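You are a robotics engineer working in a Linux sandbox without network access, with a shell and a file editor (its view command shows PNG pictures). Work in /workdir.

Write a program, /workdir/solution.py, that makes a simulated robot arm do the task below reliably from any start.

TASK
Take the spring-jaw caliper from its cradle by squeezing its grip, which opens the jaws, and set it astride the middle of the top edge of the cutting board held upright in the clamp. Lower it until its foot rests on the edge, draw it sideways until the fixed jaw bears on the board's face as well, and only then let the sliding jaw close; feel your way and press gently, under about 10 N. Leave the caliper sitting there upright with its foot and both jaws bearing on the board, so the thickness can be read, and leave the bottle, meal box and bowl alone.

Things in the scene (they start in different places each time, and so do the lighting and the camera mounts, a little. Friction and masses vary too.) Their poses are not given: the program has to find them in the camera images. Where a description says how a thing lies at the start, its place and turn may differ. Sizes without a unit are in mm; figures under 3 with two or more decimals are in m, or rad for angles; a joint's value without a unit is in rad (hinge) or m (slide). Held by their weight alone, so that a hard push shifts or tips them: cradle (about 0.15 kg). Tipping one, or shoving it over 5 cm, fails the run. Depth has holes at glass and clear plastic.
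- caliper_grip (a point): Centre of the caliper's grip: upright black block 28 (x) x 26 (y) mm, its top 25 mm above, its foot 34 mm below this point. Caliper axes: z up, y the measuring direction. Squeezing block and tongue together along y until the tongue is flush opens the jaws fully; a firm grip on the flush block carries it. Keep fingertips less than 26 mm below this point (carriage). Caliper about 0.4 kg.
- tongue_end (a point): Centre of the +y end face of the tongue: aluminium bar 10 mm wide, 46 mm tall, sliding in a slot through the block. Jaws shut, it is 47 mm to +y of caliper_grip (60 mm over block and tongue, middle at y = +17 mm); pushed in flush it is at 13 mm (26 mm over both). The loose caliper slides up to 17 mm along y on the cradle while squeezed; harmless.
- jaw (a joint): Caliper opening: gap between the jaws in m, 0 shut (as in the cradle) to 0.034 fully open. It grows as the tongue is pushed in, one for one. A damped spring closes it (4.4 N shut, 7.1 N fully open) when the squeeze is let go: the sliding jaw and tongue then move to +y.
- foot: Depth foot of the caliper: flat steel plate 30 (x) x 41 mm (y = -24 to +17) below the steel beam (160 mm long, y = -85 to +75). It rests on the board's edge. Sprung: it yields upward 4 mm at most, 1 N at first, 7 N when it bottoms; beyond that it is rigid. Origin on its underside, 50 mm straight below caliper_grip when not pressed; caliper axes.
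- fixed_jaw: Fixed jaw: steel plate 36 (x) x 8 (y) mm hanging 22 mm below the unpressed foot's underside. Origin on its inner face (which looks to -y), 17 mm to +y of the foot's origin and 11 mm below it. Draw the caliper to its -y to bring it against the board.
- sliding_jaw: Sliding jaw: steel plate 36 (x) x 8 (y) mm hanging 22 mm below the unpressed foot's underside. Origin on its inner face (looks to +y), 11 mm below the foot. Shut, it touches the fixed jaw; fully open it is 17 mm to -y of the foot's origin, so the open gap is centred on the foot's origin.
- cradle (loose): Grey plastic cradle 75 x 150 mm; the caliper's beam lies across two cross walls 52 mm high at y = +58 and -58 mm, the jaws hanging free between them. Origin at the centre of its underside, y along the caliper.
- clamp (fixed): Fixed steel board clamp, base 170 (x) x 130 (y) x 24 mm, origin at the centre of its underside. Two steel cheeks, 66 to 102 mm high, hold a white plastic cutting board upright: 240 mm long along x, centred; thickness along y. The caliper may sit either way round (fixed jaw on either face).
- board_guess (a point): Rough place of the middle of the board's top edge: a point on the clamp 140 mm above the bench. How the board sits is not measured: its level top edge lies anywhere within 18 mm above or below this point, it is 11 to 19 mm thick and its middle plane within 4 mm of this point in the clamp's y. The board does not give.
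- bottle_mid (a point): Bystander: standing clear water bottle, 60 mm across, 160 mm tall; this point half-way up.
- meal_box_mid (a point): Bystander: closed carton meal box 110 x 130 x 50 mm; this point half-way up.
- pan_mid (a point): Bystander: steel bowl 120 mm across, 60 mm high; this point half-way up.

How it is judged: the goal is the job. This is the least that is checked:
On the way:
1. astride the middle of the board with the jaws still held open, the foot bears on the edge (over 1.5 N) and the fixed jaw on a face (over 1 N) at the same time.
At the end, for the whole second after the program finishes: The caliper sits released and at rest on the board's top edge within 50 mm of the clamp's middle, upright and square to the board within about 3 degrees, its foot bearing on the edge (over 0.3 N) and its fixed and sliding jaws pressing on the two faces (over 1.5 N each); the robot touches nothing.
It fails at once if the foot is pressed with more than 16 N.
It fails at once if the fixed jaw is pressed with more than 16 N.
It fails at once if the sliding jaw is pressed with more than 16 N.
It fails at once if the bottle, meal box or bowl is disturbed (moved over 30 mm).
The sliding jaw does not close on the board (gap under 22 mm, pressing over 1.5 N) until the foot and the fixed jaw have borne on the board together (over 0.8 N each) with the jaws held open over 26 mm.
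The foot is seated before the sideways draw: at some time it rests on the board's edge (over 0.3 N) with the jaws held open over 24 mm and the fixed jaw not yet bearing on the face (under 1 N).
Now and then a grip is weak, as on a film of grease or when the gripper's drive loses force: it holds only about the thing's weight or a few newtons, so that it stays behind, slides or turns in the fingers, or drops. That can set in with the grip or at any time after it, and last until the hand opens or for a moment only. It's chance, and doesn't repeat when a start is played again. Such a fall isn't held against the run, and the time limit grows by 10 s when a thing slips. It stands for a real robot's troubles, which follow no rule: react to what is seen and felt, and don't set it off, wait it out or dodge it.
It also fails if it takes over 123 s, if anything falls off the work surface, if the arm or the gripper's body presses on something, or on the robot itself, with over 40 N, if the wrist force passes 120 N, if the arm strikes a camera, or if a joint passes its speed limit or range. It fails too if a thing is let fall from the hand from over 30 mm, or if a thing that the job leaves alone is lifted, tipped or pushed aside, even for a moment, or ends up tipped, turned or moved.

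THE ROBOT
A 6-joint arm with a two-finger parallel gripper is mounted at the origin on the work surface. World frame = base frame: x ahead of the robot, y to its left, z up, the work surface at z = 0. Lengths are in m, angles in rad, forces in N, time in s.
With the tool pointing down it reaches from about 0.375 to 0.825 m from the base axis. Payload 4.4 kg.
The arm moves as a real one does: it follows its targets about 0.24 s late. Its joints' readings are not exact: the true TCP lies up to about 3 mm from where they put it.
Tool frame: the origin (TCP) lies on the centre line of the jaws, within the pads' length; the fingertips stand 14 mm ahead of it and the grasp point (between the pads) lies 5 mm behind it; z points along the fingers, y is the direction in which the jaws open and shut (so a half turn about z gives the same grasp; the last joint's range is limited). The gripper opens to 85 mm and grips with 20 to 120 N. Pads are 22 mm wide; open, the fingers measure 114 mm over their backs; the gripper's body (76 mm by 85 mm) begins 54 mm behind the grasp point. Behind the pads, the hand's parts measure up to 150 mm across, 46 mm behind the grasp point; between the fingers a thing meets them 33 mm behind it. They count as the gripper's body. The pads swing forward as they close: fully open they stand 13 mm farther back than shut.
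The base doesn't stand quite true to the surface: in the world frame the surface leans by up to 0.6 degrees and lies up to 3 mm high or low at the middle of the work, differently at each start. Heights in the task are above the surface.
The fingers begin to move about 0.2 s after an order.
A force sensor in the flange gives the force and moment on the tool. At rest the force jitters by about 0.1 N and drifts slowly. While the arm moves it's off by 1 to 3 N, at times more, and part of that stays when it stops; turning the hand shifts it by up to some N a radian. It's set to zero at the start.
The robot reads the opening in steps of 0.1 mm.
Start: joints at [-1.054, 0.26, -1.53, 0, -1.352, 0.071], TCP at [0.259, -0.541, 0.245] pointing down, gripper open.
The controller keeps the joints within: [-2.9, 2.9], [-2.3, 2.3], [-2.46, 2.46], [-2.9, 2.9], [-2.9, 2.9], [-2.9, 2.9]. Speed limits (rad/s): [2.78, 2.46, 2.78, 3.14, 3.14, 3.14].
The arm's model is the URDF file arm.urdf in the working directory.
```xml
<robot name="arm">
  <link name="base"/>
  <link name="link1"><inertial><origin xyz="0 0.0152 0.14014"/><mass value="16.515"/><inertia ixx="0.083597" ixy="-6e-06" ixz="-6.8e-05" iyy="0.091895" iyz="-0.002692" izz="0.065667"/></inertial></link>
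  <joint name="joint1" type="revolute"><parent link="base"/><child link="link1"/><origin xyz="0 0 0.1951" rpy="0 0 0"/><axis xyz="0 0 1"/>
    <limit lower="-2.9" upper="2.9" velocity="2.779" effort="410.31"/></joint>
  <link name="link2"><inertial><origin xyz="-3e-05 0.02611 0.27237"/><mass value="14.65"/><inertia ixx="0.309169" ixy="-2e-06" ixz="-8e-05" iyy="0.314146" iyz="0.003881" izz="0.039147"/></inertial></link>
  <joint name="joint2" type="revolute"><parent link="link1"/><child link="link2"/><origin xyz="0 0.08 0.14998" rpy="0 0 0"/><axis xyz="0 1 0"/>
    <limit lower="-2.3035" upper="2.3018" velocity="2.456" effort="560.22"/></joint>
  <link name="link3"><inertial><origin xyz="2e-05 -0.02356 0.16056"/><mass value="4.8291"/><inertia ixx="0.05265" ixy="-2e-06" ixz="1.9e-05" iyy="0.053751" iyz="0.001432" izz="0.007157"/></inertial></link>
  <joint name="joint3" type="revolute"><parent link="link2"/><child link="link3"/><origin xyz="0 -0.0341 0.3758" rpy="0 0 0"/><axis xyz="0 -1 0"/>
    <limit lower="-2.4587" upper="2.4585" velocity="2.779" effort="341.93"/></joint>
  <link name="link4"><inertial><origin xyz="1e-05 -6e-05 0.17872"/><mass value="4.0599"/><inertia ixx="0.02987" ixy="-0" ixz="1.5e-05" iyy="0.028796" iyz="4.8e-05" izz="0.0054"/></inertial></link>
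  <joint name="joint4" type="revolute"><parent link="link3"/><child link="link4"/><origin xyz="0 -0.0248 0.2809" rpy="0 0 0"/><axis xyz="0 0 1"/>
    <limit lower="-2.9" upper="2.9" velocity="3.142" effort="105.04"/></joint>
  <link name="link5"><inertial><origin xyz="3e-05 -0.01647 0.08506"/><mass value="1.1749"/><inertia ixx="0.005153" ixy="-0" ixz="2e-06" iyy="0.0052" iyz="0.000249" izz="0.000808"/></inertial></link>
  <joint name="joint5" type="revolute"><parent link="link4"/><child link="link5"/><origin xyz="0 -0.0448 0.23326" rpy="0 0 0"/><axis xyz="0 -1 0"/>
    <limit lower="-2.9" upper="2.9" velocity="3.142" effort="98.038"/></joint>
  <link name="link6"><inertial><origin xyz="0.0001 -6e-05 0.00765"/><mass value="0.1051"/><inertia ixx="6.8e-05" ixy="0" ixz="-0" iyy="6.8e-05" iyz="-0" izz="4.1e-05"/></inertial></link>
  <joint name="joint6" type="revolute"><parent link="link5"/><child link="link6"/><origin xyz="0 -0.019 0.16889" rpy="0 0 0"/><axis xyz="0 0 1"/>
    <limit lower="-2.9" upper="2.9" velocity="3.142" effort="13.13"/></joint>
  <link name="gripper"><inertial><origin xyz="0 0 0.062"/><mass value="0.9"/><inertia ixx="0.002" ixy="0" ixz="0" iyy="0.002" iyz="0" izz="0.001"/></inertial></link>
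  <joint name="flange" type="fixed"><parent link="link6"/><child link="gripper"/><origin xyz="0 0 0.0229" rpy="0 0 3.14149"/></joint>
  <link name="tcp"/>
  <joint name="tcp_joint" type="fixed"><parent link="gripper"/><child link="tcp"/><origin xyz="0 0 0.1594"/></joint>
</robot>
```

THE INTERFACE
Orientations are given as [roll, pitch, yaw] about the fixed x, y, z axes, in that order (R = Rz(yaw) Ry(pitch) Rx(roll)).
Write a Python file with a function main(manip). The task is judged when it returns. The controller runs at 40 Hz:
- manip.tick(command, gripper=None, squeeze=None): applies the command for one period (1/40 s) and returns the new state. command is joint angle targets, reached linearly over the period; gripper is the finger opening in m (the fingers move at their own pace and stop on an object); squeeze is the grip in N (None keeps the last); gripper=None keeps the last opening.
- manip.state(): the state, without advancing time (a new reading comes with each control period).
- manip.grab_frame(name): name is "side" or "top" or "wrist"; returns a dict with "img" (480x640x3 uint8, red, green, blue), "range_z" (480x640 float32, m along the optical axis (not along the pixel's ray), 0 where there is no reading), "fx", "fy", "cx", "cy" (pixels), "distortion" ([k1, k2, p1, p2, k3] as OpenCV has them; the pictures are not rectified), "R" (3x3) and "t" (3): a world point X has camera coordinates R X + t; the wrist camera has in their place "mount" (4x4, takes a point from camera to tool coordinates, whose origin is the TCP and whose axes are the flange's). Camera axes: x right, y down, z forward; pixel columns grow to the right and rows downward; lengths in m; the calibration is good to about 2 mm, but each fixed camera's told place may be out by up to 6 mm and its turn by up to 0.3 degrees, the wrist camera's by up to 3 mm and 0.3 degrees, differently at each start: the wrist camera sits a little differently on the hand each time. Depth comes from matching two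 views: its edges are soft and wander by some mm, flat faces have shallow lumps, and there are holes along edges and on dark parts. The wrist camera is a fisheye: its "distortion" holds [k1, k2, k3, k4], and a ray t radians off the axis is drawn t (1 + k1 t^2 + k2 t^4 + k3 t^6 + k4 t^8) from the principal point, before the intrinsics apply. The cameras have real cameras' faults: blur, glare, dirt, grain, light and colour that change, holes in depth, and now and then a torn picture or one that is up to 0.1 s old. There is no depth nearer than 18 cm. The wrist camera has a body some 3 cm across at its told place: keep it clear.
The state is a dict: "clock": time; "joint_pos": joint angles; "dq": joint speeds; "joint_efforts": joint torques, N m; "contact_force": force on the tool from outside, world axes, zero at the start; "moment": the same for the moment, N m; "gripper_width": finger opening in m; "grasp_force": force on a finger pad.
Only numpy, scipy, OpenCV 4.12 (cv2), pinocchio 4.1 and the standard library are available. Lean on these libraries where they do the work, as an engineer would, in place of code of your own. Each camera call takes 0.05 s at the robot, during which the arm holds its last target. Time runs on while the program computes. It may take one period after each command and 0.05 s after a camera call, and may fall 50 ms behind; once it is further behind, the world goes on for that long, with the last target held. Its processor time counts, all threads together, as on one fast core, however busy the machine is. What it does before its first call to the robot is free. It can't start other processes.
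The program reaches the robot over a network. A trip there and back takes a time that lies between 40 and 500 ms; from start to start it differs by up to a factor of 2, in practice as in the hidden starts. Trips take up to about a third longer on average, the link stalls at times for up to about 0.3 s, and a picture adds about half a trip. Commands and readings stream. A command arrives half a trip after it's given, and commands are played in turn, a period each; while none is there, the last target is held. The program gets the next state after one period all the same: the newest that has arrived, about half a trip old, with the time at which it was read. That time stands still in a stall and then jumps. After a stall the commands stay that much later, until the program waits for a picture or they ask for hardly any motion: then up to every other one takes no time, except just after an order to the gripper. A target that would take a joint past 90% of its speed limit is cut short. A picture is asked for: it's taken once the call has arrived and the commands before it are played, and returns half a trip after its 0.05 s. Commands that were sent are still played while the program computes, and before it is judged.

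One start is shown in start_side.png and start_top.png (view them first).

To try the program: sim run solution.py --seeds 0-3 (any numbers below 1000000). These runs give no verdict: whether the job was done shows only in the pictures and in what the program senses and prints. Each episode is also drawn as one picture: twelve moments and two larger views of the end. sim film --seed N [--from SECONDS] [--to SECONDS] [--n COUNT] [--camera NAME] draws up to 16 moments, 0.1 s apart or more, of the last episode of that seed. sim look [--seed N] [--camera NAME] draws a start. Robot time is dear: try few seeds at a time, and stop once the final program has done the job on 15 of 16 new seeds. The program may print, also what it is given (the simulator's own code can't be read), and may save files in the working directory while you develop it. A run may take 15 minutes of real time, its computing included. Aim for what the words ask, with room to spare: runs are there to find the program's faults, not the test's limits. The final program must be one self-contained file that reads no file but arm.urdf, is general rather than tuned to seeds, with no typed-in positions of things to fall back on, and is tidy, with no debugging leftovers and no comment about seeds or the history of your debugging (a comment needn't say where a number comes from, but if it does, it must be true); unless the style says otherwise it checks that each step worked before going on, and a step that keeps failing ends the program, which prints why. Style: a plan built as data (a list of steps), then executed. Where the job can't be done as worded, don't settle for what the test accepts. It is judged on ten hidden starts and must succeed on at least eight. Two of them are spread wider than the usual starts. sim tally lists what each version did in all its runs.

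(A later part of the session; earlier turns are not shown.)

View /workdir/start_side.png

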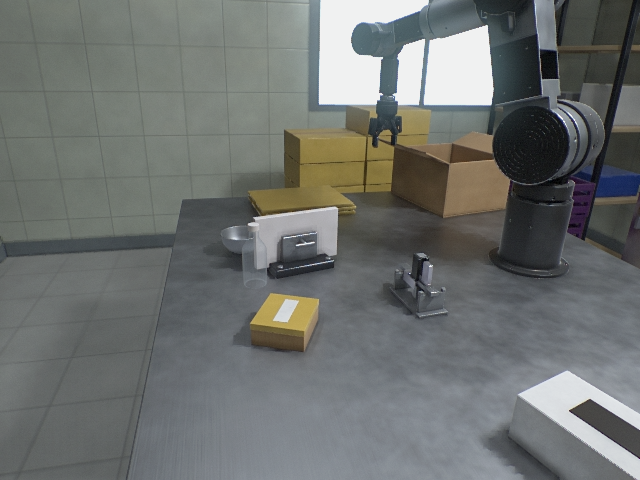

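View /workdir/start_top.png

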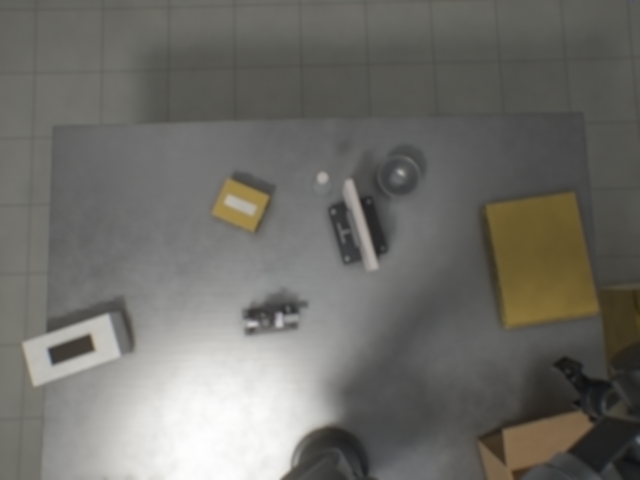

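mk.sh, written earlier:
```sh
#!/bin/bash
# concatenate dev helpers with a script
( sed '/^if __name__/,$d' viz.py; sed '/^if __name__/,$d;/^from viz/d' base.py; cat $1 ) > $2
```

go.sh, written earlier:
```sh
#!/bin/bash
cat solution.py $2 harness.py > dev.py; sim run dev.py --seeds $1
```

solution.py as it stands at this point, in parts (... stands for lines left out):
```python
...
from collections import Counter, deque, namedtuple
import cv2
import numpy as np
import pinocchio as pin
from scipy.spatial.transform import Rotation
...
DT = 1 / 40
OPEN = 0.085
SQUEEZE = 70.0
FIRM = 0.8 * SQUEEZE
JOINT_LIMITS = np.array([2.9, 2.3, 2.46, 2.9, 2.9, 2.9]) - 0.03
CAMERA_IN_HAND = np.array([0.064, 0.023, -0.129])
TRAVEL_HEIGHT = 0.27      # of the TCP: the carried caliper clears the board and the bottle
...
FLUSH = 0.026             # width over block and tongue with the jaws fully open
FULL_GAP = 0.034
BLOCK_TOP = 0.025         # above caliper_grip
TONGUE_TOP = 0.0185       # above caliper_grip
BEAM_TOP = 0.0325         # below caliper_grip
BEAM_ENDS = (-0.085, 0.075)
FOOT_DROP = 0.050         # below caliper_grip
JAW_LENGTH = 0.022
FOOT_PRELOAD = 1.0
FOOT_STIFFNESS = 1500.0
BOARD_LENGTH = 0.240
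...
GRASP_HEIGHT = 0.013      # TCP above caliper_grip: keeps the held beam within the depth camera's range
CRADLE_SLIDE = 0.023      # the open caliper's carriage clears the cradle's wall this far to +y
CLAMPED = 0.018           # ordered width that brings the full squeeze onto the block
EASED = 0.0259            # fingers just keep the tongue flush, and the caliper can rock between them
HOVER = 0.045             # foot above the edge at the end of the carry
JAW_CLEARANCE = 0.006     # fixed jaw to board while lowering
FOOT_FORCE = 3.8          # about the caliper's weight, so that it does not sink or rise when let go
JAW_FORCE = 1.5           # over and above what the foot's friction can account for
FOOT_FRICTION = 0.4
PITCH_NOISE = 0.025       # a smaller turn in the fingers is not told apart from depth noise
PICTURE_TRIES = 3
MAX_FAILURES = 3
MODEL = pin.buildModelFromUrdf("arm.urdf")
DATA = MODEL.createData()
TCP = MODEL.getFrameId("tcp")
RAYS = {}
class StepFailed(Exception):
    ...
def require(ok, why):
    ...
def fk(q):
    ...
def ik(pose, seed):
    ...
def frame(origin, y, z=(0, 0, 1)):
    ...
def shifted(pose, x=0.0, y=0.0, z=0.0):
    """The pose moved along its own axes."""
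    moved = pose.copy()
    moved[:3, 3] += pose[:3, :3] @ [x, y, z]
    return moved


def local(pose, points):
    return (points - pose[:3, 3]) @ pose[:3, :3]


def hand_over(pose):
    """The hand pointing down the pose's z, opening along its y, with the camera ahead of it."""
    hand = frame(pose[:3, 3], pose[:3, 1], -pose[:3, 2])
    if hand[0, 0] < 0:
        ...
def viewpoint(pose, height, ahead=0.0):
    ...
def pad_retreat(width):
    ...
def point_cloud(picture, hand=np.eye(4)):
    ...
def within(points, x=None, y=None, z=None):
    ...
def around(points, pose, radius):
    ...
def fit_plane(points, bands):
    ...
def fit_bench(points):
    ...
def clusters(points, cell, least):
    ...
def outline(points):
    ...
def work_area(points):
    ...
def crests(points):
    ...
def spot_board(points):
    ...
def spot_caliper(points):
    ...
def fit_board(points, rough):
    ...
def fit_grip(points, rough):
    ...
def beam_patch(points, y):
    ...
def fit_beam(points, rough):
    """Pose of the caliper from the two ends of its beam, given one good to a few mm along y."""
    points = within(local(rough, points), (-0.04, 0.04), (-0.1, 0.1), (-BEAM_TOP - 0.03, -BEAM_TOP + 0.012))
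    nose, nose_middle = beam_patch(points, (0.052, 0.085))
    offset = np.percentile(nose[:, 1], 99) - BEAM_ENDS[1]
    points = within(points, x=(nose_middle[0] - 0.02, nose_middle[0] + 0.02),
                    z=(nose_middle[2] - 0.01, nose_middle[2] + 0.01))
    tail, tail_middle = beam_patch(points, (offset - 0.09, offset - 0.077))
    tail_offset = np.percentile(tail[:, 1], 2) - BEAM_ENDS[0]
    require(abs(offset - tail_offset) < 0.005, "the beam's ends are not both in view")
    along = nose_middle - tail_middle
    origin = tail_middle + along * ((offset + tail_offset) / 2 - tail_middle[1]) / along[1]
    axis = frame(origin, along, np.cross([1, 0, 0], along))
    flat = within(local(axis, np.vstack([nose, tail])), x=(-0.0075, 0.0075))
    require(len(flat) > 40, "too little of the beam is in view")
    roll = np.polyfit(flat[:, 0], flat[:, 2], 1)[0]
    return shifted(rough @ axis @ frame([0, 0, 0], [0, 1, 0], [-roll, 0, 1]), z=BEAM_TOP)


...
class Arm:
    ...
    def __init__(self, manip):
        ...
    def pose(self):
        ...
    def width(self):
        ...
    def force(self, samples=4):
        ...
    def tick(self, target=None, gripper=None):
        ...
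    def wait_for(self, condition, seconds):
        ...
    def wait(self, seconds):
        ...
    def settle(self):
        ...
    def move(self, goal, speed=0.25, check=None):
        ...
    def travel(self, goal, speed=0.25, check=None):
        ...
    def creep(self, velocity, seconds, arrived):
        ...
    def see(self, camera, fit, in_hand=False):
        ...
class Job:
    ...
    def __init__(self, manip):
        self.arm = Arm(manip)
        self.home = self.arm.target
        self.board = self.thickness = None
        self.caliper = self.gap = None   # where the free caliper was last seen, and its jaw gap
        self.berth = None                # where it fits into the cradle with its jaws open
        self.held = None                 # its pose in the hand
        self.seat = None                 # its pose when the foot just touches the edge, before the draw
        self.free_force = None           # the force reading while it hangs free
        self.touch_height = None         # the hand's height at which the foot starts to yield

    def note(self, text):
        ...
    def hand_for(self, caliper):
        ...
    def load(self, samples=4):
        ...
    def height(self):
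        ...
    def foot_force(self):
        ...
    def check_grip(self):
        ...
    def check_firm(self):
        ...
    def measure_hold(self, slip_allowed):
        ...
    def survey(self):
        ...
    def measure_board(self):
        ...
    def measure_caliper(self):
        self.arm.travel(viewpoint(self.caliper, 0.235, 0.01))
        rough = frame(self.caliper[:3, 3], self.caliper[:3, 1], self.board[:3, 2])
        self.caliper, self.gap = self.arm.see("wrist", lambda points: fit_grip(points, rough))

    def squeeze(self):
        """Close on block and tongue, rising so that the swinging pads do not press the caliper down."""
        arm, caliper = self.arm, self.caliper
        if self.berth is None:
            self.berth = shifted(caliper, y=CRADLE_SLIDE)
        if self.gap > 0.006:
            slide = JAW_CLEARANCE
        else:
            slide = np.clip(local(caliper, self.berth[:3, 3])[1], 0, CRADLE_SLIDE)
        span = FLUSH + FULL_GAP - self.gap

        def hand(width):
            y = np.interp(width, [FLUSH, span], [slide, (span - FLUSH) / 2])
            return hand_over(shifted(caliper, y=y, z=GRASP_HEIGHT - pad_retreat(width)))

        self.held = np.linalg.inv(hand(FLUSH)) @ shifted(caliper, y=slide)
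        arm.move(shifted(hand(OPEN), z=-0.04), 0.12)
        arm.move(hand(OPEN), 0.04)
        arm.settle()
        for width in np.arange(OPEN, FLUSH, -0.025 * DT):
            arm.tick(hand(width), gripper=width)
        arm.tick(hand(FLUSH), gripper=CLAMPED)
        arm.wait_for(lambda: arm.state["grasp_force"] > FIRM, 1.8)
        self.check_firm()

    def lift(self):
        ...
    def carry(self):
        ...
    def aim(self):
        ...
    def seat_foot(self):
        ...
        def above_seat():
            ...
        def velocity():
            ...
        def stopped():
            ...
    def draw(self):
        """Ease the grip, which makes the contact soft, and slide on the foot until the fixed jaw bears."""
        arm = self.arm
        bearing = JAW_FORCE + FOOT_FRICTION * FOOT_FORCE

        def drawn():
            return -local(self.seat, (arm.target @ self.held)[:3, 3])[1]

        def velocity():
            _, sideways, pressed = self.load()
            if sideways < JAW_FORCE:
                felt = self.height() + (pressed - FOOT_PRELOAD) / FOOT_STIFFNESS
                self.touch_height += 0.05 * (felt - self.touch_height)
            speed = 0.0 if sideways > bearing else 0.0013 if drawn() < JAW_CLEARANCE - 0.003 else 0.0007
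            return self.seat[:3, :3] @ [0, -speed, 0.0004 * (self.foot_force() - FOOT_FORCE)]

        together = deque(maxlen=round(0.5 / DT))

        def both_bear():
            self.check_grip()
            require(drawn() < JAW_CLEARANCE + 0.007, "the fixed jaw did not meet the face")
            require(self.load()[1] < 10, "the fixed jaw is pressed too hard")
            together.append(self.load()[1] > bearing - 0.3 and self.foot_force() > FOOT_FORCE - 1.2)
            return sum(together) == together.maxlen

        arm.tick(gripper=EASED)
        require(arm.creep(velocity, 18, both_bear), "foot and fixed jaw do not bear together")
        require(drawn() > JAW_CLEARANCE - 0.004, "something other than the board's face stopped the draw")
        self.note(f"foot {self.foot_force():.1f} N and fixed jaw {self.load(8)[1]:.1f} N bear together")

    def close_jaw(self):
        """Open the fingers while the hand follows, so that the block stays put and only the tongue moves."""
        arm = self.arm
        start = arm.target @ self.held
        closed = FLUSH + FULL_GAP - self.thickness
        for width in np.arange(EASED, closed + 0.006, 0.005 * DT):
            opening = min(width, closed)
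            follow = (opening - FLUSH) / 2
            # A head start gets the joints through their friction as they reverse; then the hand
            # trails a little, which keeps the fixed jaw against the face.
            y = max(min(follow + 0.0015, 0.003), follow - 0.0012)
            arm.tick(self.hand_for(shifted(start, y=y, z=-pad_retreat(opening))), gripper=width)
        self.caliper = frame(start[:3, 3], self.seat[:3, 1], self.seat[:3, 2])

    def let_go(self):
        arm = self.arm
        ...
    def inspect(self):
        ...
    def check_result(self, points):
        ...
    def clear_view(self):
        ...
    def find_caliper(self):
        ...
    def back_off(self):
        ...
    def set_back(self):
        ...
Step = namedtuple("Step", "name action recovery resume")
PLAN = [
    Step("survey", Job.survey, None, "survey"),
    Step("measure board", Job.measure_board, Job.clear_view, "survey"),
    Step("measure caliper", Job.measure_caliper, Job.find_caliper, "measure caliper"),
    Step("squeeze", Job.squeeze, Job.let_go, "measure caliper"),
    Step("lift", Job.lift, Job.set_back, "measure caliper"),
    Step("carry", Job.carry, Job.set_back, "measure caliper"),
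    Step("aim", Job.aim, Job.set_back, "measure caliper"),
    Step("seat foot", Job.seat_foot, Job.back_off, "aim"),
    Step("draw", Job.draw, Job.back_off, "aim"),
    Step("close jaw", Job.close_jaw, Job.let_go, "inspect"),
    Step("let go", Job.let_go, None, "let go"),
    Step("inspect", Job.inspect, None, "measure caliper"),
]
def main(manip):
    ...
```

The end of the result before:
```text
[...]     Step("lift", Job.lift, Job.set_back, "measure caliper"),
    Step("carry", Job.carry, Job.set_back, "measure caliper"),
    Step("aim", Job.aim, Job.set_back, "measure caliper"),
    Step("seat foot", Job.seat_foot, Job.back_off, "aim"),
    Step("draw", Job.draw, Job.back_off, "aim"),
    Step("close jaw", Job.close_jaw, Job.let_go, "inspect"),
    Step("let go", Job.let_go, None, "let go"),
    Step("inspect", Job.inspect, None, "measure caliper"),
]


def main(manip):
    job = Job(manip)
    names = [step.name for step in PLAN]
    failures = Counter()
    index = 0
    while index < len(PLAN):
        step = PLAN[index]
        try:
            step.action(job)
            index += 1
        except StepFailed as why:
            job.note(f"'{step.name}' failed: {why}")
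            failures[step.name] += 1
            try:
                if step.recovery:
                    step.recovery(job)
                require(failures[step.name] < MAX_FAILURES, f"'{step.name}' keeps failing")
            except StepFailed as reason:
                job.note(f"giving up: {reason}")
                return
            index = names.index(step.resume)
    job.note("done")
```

```bash
cd /workdir; python - <<'E'
s=open('solution.py').read()
def rep(a,b):
    global s
    assert s.count(a)==1,a
    s=s.replace(a,b)
rep('''        self.caliper = self.gap = None   # where the free caliper was last seen, and its jaw gap
''','''        self.caliper = None              # where the free caliper was last seen
''')
rep("self.caliper, self.gap = self.arm.see","self.caliper, _ = self.arm.see")
rep('''        if self.gap > 0.006:
            slide = JAW_CLEARANCE
        else:
            slide = np.clip(local(caliper, self.berth[:3, 3])[1], 0, CRADLE_SLIDE)
        span = FLUSH + FULL_GAP - self.gap
''','''        on_board = local(self.board, caliper[:3, 3])[2] > FOOT_DROP / 2
        if on_board:
            span, slide = FLUSH + FULL_GAP - self.thickness, JAW_CLEARANCE
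        else:
            span, slide = FLUSH + FULL_GAP, np.clip(local(caliper, self.berth[:3, 3])[1], 0, CRADLE_SLIDE)
''')
rep('''            if sideways < JAW_FORCE:
                felt = self.height() + (pressed - FOOT_PRELOAD) / FOOT_STIFFNESS
                self.touch_height += 0.05 * (felt - self.touch_height)
            speed = 0.0 if sideways > bearing else 0.0013 if drawn() < JAW_CLEARANCE - 0.003 else 0.0007
''','''            sliding = sideways < JAW_FORCE
            if sliding:
                felt = self.height() + (pressed - FOOT_PRELOAD) / FOOT_STIFFNESS
                self.touch_height += 0.05 * (felt - self.touch_height)
            speed = 0.0013 if drawn() < JAW_CLEARANCE - 0.003 else 0.0007
            if sideways > bearing or (sliding and pressed < FOOT_FORCE - 1.5):
                speed = 0.0
''')
rep("drawn() > JAW_CLEARANCE - 0.004","drawn() > JAW_CLEARANCE - 0.003")
rep('''        self.caliper = frame(start[:3, 3], self.seat[:3, 1], self.seat[:3, 2])
''','''        self.caliper = frame(start[:3, 3], self.seat[:3, 1], self.seat[:3, 2])
        require(arm.wait_for(lambda: arm.state["grasp_force"] < 2, 1.5),
                "the tongue still presses on the finger, so the sliding jaw has not met the board")
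''')
rep("    roll = np.polyfit","    slope = np.polyfit"); rep("[-roll, 0, 1]","[-slope, 0, 1]")
rep('''def local(pose, points):
''','''def local(pose, points):
    """The points' coordinates in the pose's frame."""
''')
open('solution.py','w').write(s)
E
sim run solution.py --seeds 100-107 | grep -v drawn
```

```text
seed 100: ran (50.71 s, 0.07 s of it while the program computed)
  peaks (forces smoothed over 0.04 s; joint_speed as a share of its limit): {'wrist_N': 6.46, 'joint_speed': 0.49}
  printed:
      40.3 s  foot 4.2 N and fixed jaw 6.0 N bear together
      49.1 s  the caliper is seated: tilt 0.7 and skew 0.3 degrees, 1 mm from the middle, foot pressed in 2.1 mm, jaw gap 17.0 mm on an edge seen as 14.2 mm
      49.1 s  done
seed 101: ran (51.2 s, 0.08 s of it while the program computed)
  peaks (forces smoothed over 0.04 s; joint_speed as a share of its limit): {'wrist_N': 4.72, 'joint_speed': 0.34}
  printed:
      40.2 s  foot 3.9 N and fixed jaw 4.1 N bear together
      49.6 s  the caliper is seated: tilt 0.1 and skew 0.1 degrees, 1 mm from the middle, foot pressed in 1.7 mm, jaw gap 11.8 mm on an edge seen as 10.2 mm
      49.6 s  done
seed 102: ran (50.23 s, 0.07 s of it while the program computed)
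  peaks (forces smoothed over 0.04 s; joint_speed as a share of its limit): {'wrist_N': 5.38, 'joint_speed': 0.51}
  printed:
      39.7 s  foot 3.6 N and fixed jaw 4.7 N bear together
      48.6 s  the caliper is seated: tilt 0.7 and skew 0.1 degrees, 2 mm from the middle, foot pressed in 2.0 mm, jaw gap 15.5 mm on an edge seen as 14.1 mm
      48.6 s  done
seed 103: ran (52.58 s, 0.07 s of it while the program computed)
  peaks (forces smoothed over 0.04 s; joint_speed as a share of its limit): {'wrist_N': 7.25, 'joint_speed': 0.48}
  printed:
      42.6 s  foot 3.1 N and fixed jaw 6.8 N bear together
      51.0 s  the caliper is seated: tilt 0.4 and skew 0.1 degrees, 1 mm from the middle, foot pressed in 1.6 mm, jaw gap 19.0 mm on an edge seen as 17.6 mm
      51.0 s  done
seed 104: ran (50.96 s, 0.07 s of it while the program computed)
  peaks (forces smoothed over 0.04 s; joint_speed as a share of its limit): {'wrist_N': 6.0, 'joint_speed': 0.58}
  printed:
      40.2 s  foot 3.8 N and fixed jaw 5.4 N bear together
      49.2 s  the caliper is seated: tilt 0.3 and skew 0.4 degrees, 2 mm from the middle, foot pressed in 2.0 mm, jaw gap 18.3 mm on an edge seen as 16.1 mm
      49.2 s  done
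seed 105: ran (52.71 s, 0.05 s of it while the program computed)
  peaks (forces smoothed over 0.04 s; joint_speed as a share of its limit): {'wrist_N': 6.13, 'joint_speed': 0.42}
  printed:
      41.9 s  foot 4.0 N and fixed jaw 3.9 N bear together
      51.1 s  the caliper is seated: tilt 0.7 and skew 0.5 degrees, 0 mm from the middle, foot pressed in 2.1 mm, jaw gap 14.4 mm on an edge seen as 11.8 mm
      51.1 s  done
seed 106: ran (52.19 s, 0.07 s of it while the program computed)
  peaks (forces smoothed over 0.04 s; joint_speed as a share of its limit): {'wrist_N': 5.28, 'joint_speed': 0.36}
  printed:
      41.3 s  foot 4.1 N and fixed jaw 4.6 N bear together
      50.6 s  the caliper is seated: tilt 0.4 and skew 0.2 degrees, 2 mm from the middle, foot pressed in 1.9 mm, jaw gap 12.7 mm on an edge seen as 11.3 mm
      50.6 s  done
seed 107: ran (57.07 s, 0.07 s of it while the program computed)
  peaks (forces smoothed over 0.04 s; joint_speed as a share of its limit): {'wrist_N': 5.72, 'joint_speed': 0.5}
  printed:
      45.4 s  foot 5.0 N and fixed jaw 4.6 N bear together
      55.4 s  the caliper is seated: tilt 0.4 and skew 0.6 degrees, 0 mm from the middle, foot pressed in 1.3 mm, jaw gap 12.3 mm on an edge seen as 10.6 mm
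      55.4 s  done
8 run
```

```bash
cd /workdir; sim run solution.py --seeds 108-115; sim tally | tail -30
```

```text
seed 108: ran (53.46 s, 0.06 s of it while the program computed)
  peaks (forces smoothed over 0.04 s; joint_speed as a share of its limit): {'wrist_N': 4.51, 'joint_speed': 0.49}
  printed:
      42.5 s  foot 5.2 N and fixed jaw 3.5 N bear together
      51.9 s  the caliper is seated: tilt 0.4 and skew 0.0 degrees, 1 mm from the middle, foot pressed in 1.1 mm, jaw gap 12.4 mm on an edge seen as 11.1 mm
      51.9 s  done
seed 109: ran (53.39 s, 0.08 s of it while the program computed)
  peaks (forces smoothed over 0.04 s; joint_speed as a share of its limit): {'wrist_N': 4.54, 'joint_speed': 0.39}
  printed:
      42.2 s  foot 3.9 N and fixed jaw 3.6 N bear together
      51.7 s  the caliper is seated: tilt 0.4 and skew 0.0 degrees, 1 mm from the middle, foot pressed in 1.4 mm, jaw gap 12.9 mm on an edge seen as 12.1 mm
      51.7 s  done
seed 110: ran (49.44 s, 0.08 s of it while the program computed)
  peaks (forces smoothed over 0.04 s; joint_speed as a share of its limit): {'wrist_N': 4.4, 'joint_speed': 0.37}
  printed:
      39.3 s  foot 3.2 N and fixed jaw 3.6 N bear together
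      47.9 s  the caliper is seated: tilt 0.6 and skew 0.3 degrees, 1 mm from the middle, foot pressed in 2.3 mm, jaw gap 16.7 mm on an edge seen as 14.9 mm
      47.9 s  done
seed 111: ran (56.62 s, 0.08 s of it while the program computed)
  peaks (forces smoothed over 0.04 s; joint_speed as a share of its limit): {'wrist_N': 5.46, 'joint_speed': 0.49}
  printed:
      45.4 s  foot 3.1 N and fixed jaw 4.4 N bear together
      54.9 s  the caliper is seated: tilt 0.7 and skew 0.5 degrees, 1 mm from the middle, foot pressed in 1.7 mm, jaw gap 15.2 mm on an edge seen as 12.5 mm
      54.9 s  done
seed 112: ran (51.99 s, 0.07 s of it while the program computed)
  peaks (forces smoothed over 0.04 s; joint_speed as a share of its limit): {'wrist_N': 4.71, 'joint_speed': 0.42}
  printed:
      42.1 s  foot 3.1 N and fixed jaw 3.3 N bear together
      50.4 s  the caliper is seated: tilt 0.4 and skew 0.0 degrees, 0 mm from the middle, foot pressed in 1.5 mm, jaw gap 17.6 mm on an edge seen as 16.1 mm
      50.4 s  done
seed 113: ran (68.7 s, 0.07 s of it while the program computed)
  peaks (forces smoothed over 0.04 s; joint_speed as a share of its limit): {'wrist_N': 6.27, 'joint_speed': 0.4}
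  printed:
      17.6 s  'lift' failed: the grip is only 47 N
      57.1 s  foot 4.2 N and fixed jaw 5.2 N bear together
      67.0 s  the caliper is seated: tilt 0.4 and skew 0.1 degrees, 2 mm from the middle, foot pressed in 2.2 mm, jaw gap 12.8 mm on an edge seen as 11.0 mm
      67.0 s  done
seed 114: ran (52.72 s, 0.07 s of it while the program computed)
  peaks (forces smoothed over 0.04 s; joint_speed as a share of its limit): {'wrist_N': 4.67, 'joint_speed': 0.33}
  printed:
      41.6 s  foot 3.6 N and fixed jaw 3.2 N bear together
      51.1 s  the caliper is seated: tilt 0.5 and skew 0.4 degrees, 0 mm from the middle, foot pressed in 1.7 mm, jaw gap 13.2 mm on an edge seen as 11.2 mm
      51.1 s  done
seed 115: ran (51.13 s, 0.05 s of it while the program computed)
  peaks (forces smoothed over 0.04 s; joint_speed as a share of its limit): {'wrist_N': 4.98, 'joint_speed': 0.57}
  printed:
      40.1 s  foot 4.1 N and fixed jaw 3.2 N bear together
      49.5 s  the caliper is seated: tilt 0.2 and skew 0.2 degrees, 1 mm from the middle, foot pressed in 1.7 mm, jaw gap 13.0 mm on an edge seen as 10.4 mm
      49.5 s  done
seed 108 drawn, picture: /workdir/pics/film_55_108.png
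seed 109 drawn, picture: /workdir/pics/film_55_109.png
seed 110 drawn, picture: /workdir/pics/film_55_110.png
seed 111 drawn, picture: /workdir/pics/film_55_111.png
seed 112 drawn, picture: /workdir/pics/film_55_112.png
seed 113 drawn, picture: /workdir/pics/film_55_113.png
seed 114 drawn, picture: /workdir/pics/film_55_114.png
seed 115 drawn, picture: /workdir/pics/film_55_115.png
8 run
versions 1-3: 8 runs
version 4, dev.py: 2 runs, on seeds 1-2; peak wrist force 15 N, highest fall 0 mm, largest shift of a thing to be left alone 0 mm
version 5, dev.py: 8 runs, on seeds 10-17; peak wrist force 6 N, highest fall 0 mm, largest shift of a thing to be left alone 5 mm
version 6, dev.py: 2 runs, on seeds 20-21; peak wrist force 6 N, highest fall 0 mm, largest shift of a thing to be left alone 0 mm
version 7, dev.py: 1 runs, on seeds 22; peak wrist force 5 N, highest fall 0 mm, largest shift of a thing to be left alone 0 mm
version 8, dev.py: 1 runs, on seeds 23; peak wrist force 16 N, highest fall 0 mm, largest shift of a thing to be left alone 0 mm
version 9, dev.py: 1 runs, on seeds 15; peak wrist force 1 N, highest fall 0 mm, largest shift of a thing to be left alone 0 mm
version 10, dev.py: 12 runs, on seeds 30-41; peak wrist force 6 N, highest fall 0 mm, largest shift of a thing to be left alone 5 mm
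version 11, dev.py: 1 runs, on seeds 1; peak wrist force 6 N, highest fall 0 mm, largest shift of a thing to be left alone 2 mm
version 12, dev.py: 1 runs, on seeds 50; peak wrist force 4 N, highest fall 0 mm, largest shift of a thing to be left alone 0 mm
version 13, dev.py: 1 runs, on seeds 51; peak wrist force 4 N, highest fall 0 mm, largest shift of a thing to be left alone 2 mm
version 14, dev.py: 1 runs, on seeds 52; peak wrist force 6 N, highest fall 3 mm, largest shift of a thing to be left alone 4 mm
version 15, solution.py as it stands: 16 runs, on seeds 100-115; peak wrist force 7 N, highest fall 0 mm, largest shift of a thing to be left alone 4 mm
```

```bash
cd /workdir; cat > t5.py <<'E'
import pickle,glob,numpy as np,cv2, solution as S
np.set_printoptions(precision=1,suppress=True,linewidth=190,legacy='1.25')
for p in sorted(glob.glob('data/r_*.pkl'))[4:]:
    l,f=pickle.load(open(p,'rb'))
    W=[(x[1],S.fk(x[2]['joint_pos'])) for x in f if x[0]=='wrist']
    if len(W)<4: continue
    P=S.point_cloud([x for x in f if x[0]=='top'][-1][1]); b=S.fit_board(S.point_cloud(*W[0]),S.spot_board(P))[0]; c0=S.spot_caliper(P)
    c,_=S.fit_grip(S.point_cloud(*W[1]),S.frame(c0[:3,3],c0[:3,1],b[:3,2]))
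    r=[]
    for w,T in W[1:3]:
        L=S.within(S.local(c,S.point_cloud(w,T)),(-.045,.045),(-.09,.09),(-.05,-.036)); L=L[np.abs(L[:,0])>.021]
        L=L[(L[:,0]*np.sign(c[:3,0]@T[:3,0]))>0]
        r.append([np.median(S.within(L,y=y)[:,1])*1e3 for y in ((-.08,-.04),(.04,.08))])
    side=np.sign(W[2][1][:3,1]@c[:3,1])
    h=S.fit_beam(S.point_cloud(W[2][0]),S.frame([0,0,.013],[0,side,0],[0,0,-1]))
    w=np.array([s['gripper_width'] for q,g,s in l]); F=np.array([s['contact_force'] for q,g,s in l])@c[:3,:3]
    i0=np.argmax(w<.075); i1=np.argmax(w<.026); F=F[i0:i1]-F[i0-10:i0].mean(0); ww=w[i0:i1]
    print(p[-12:],'walls',np.array(r[0]),'shift',np.diff(r,axis=0)[0],'held y',round(h[1,3]*1e3*side,1),'Fy',np.array([F[np.abs(ww-x)<.0015,1].mean() for x in np.arange(.068,.028,-.004)]),'lift at',round(ww[np.argmax(F[:,2]<-2.5)]*1e3))
E
python t5.py 2>/dev/null
```

View /workdir/pics/film_55_113.png

```text
68617789.pkl walls [-56.7  55.8] shift [ 1.  -1.6] held y 0.4 Fy [ 0.5  0.4 -0.4  0.2  0.2  0.4  0.3 -0.1  0.2 -0.   0.2] lift at 59
68710609.pkl walls [-59.6  52.9] shift [ 1.  -0.9] held y -0.3 Fy [ 0.1  0.8  0.4  0.3  0.3  0.   0.3  0.  -0.4  0.1 -0.2] lift at 60
83050970.pkl walls [-62.2  50. ] shift [4.4 1.6] held y 2.2 Fy [ 0.1 -0.7 -0.3  0.3  0.  -0.3 -0.4 -0.5 -0.5 -0.5 -0.2] lift at 60
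86847946.pkl walls [-54.6  56.2] shift [-2.4 -4. ] held y -1.3 Fy [ 0.4  0.8  0.1  0.3  0.1 -0.2 -0.7 -0.1 -0.  -0.3 -0.1] lift at 60
16399856.pkl walls [-56.5  55.1] shift [ 0.  -1.2] held y -0.6 Fy [ 0.3  0.   0.2  0.5  0.2  0.3  0.2  0.1 -0.4 -0.3 -0.1] lift at 60
70042226.pkl walls [-61.4  51.4] shift [ 2.2 -0.7] held y 3.1 Fy [-0.1 -0.8 -0.5 -1.2 -0.9 -0.3 -0.5 -0.   0.2 -0.1 -0.5] lift at 53
04926500.pkl walls [-61.4  51.1] shift [-0.2 -2.4] held y 0.9 Fy [ 0.1 -0.5 -1.  -0.4 -0.8 -0.5 -0.7 -0.4 -0.8 -0.3 -0.4] lift at 59
12584092.pkl walls [-51.1  61.1] shift [-3.7 -7.2] held y 0.6 Fy [ 0.1 -0.4  0.2  0.3  0.2  0.3  0.6  0.2  0.2  0.1  0.1] lift at 60
12180144.pkl walls [-59.4  52.6] shift [-0.  -1.9] held y 0.1 Fy [-0.1  0.5  0.1 -1.2  0.6  0.5  0.6 -0.  -0.1 -0.5 -0. ] lift at 60
13782706.pkl walls [-57.7  53.3] shift [ 0.5 -1.2] held y 0.1 Fy [-0.2 -0.3 -0.   0.1 -0.4 -0.1 -0.1 -0.1  0.  -0.1 -0.2] lift at 60
38733727.pkl walls [-60.9  51. ] shift [ 0.6 -0.6] held y -0.2 Fy [-0.2 -0.2 -0.7  0.  -0.4 -0.1  0.2 -0.1  0.1 -0.1 -0.3] lift at 59
67210038.pkl walls [-55.6  56.7] shift [ 0.6 -1.7] held y -0.2 Fy [-0.1  0.2 -0.  -0.1 -0.  -0.2 -0.2  0.  -0.6 -0.4 -0.1] lift at 59
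77299280.pkl walls [-60.   52.4] shift [-0.2 -2.4] held y 0.1 Fy [ 0.1  0.1 -0.7  0.1  0.4  0.4  0.  -0.3 -0.3 -0.5 -0.4] lift at 59
97821401.pkl walls [-51.7  60.7] shift [-3.6 -6.2] held y -1.8 Fy [-0.1  0.7 -0.   0.1 -0.3 -0.3 -0.1 -0.4 -0.1 -0.1 -0.2] lift at 60
40016954.pkl walls [-59.2  53.1] shift [ 0.4 -1.3] held y 0.3 Fy [-0.2 -0.2 -0.6 -0.3  0.1 -0.4  0.3 -0.1 -0.2 -0.2  0.1] lift at 59
51323760.pkl walls [-56.3  55.4] shift [ 0.6 -0.9] held y 0.6 Fy [ 0.2  0.2 -1.1 -0.2 -0.4 -0.2  0.1  0.2  0.   0.1 -0. ] lift at 59
32489228.pkl walls [-51.4  62. ] shift [-1.7 -4.7] held y -0.1 Fy [ 0.  -0.2 -0.7 -0.2  0.1 -0.2 -0.2 -0.3 -0.2 -0.4 -0.3] lift at 60
47833231.pkl walls [-62.6  49.6] shift [5.5 3.9] held y 1.3 Fy [ 0.1 -1.3 -0.3  0.1  0.2  0.1  0.4  0.5  0.3 -0.1 -0.2] lift at 60
67885725.pkl walls [-53.9  59. ] shift [ 0.4 -2.3] held y -0.9 Fy [-0.1 -0.  -0.4 -0.   0.2  0.1 -0.1 -0.4 -0.6 -0.1 -0.3] lift at 60
56478746.pkl walls [-51.7  59.5] shift [-0.4 -1.6] held y 1.0 Fy [ 0.2 -0.2 -0.2  0.1  0.4  0.4  0.1 -0.2 -0.2 -0.3 -0.1] lift at 60
68749238.pkl walls [-56.7  56.9] shift [ 0.2 -3.1] held y -0.3 Fy [-0.3 -0.6  0.1  0.1  0.1 -0.2 -0.2 -0.2 -0.1 -0.3 -0.5] lift at 60
22080126.pkl walls [-56.3  55.5] shift [ 0.1 -1.9] held y -0.9 Fy [ 0.2 -0.1  0.3  0.2  0.3  0.2  0.1 -0.2 -0.  -0.8 -0.7] lift at 60
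52889370.pkl walls [-54.7  57.8] shift [ 0.8 -1.6] held y 1.8 Fy [ 0.2  0.4 -0.3 -0.2  0.  -0.  -0.3  0.1 -0.2 -0.2  0.2] lift at 60
76577324.pkl walls [-60.6  50.8] shift [ 1.1 -1.5] held y 0.3 Fy [-0.2 -0.2 -1.4  0.2 -0.6  0.  -0.1  0.2 -0.3  0.1 -0.1] lift at 59
57923105.pkl walls [-54.4  57.4] shift [-0.1 -1.3] held y -2.9 Fy [ 0.4  0.1  0.1 -0.   0.  -0.3  0.  -0.6 -0.4 -0.3 -0. ] lift at 60
10694136.pkl walls [-62.8  50.1] shift [ 1.1 -1.6] held y -1.0 Fy [-0.1  0.2  0.1 -0.1  0.1 -0.1  0.2 -0.2 -0.3 -0.3 -0.5] lift at 60
28737008.pkl walls [-61.2  50.7] shift [-2.3  nan] held y 0.9 Fy [-0.  -0.2 -0.3 -0.  -0.3  0.   0.2 -0.2 -0.1 -0.2 -0.4] lift at 60
16226371.pkl walls [-50.8  60.3] shift [-1.7 -3.4] held y 0.3 Fy [ 0.2  0.5  0.3  0.3  0.5  0.3  0.2 -0.2 -0.2 -0.1  0.2] lift at 60
```

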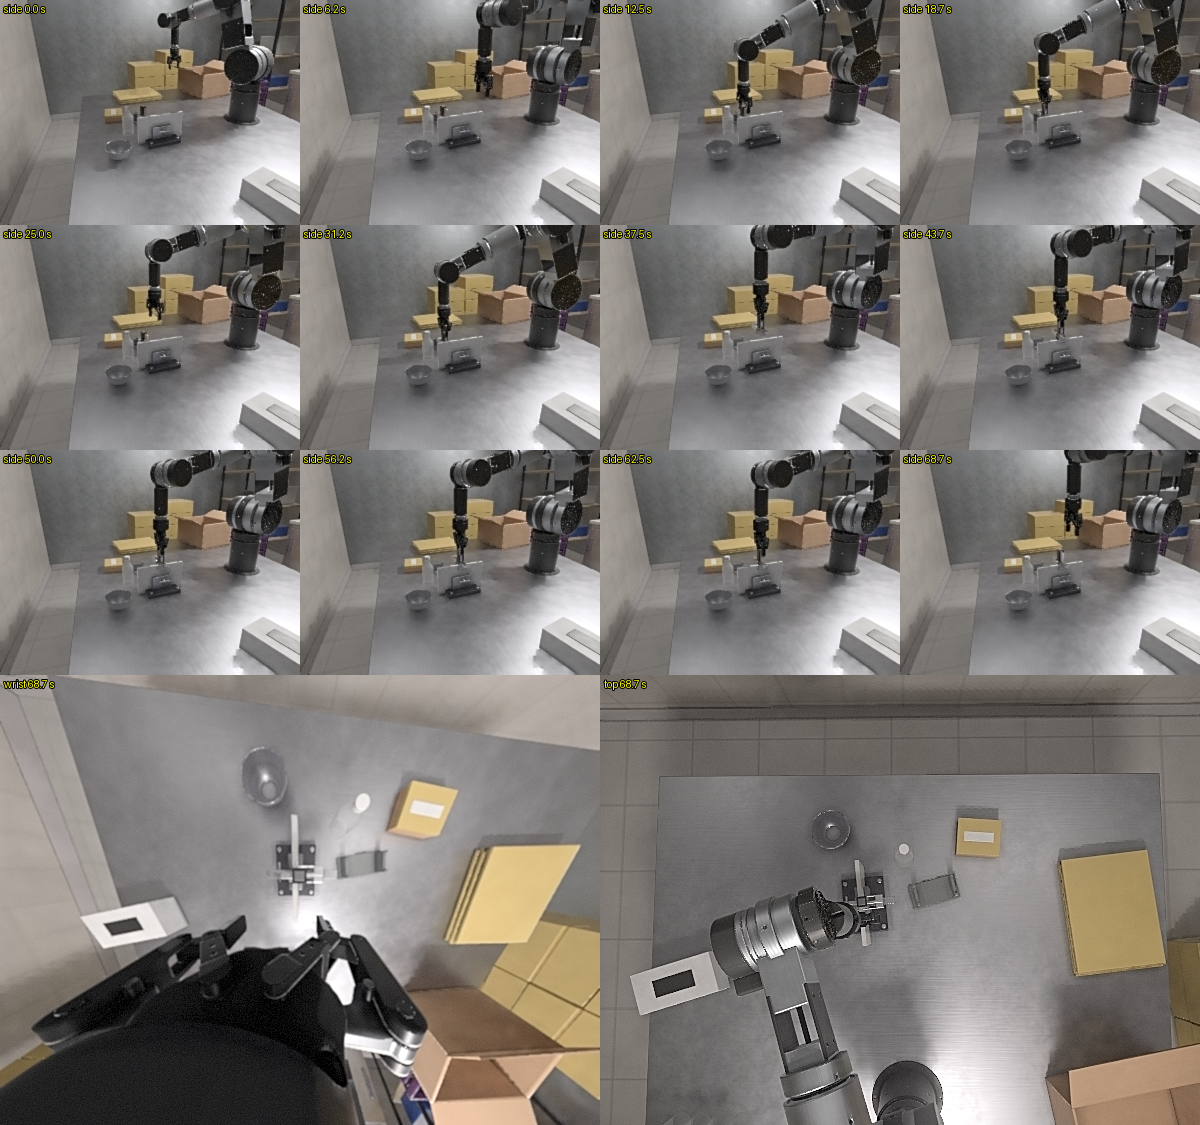

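```bash
cd /workdir; rm -rf data __pycache__ m*.png f[0-9].py fault1.py t[0-9].py v[0-9].py dev.py exp1.py look*.py grab.py harness.py ih.py pj.py pl.py plot.py base.py viz.py mk.sh go.sh; ls; sim tally | tail -1
```

```text
arm.urdf
pics
solution.py
start_side.png
start_top.png
version 15, solution.py as it stands: 16 runs, on seeds 100-115; peak wrist force 7 N, highest fall 0 mm, largest shift of a thing to be left alone 4 mm
```

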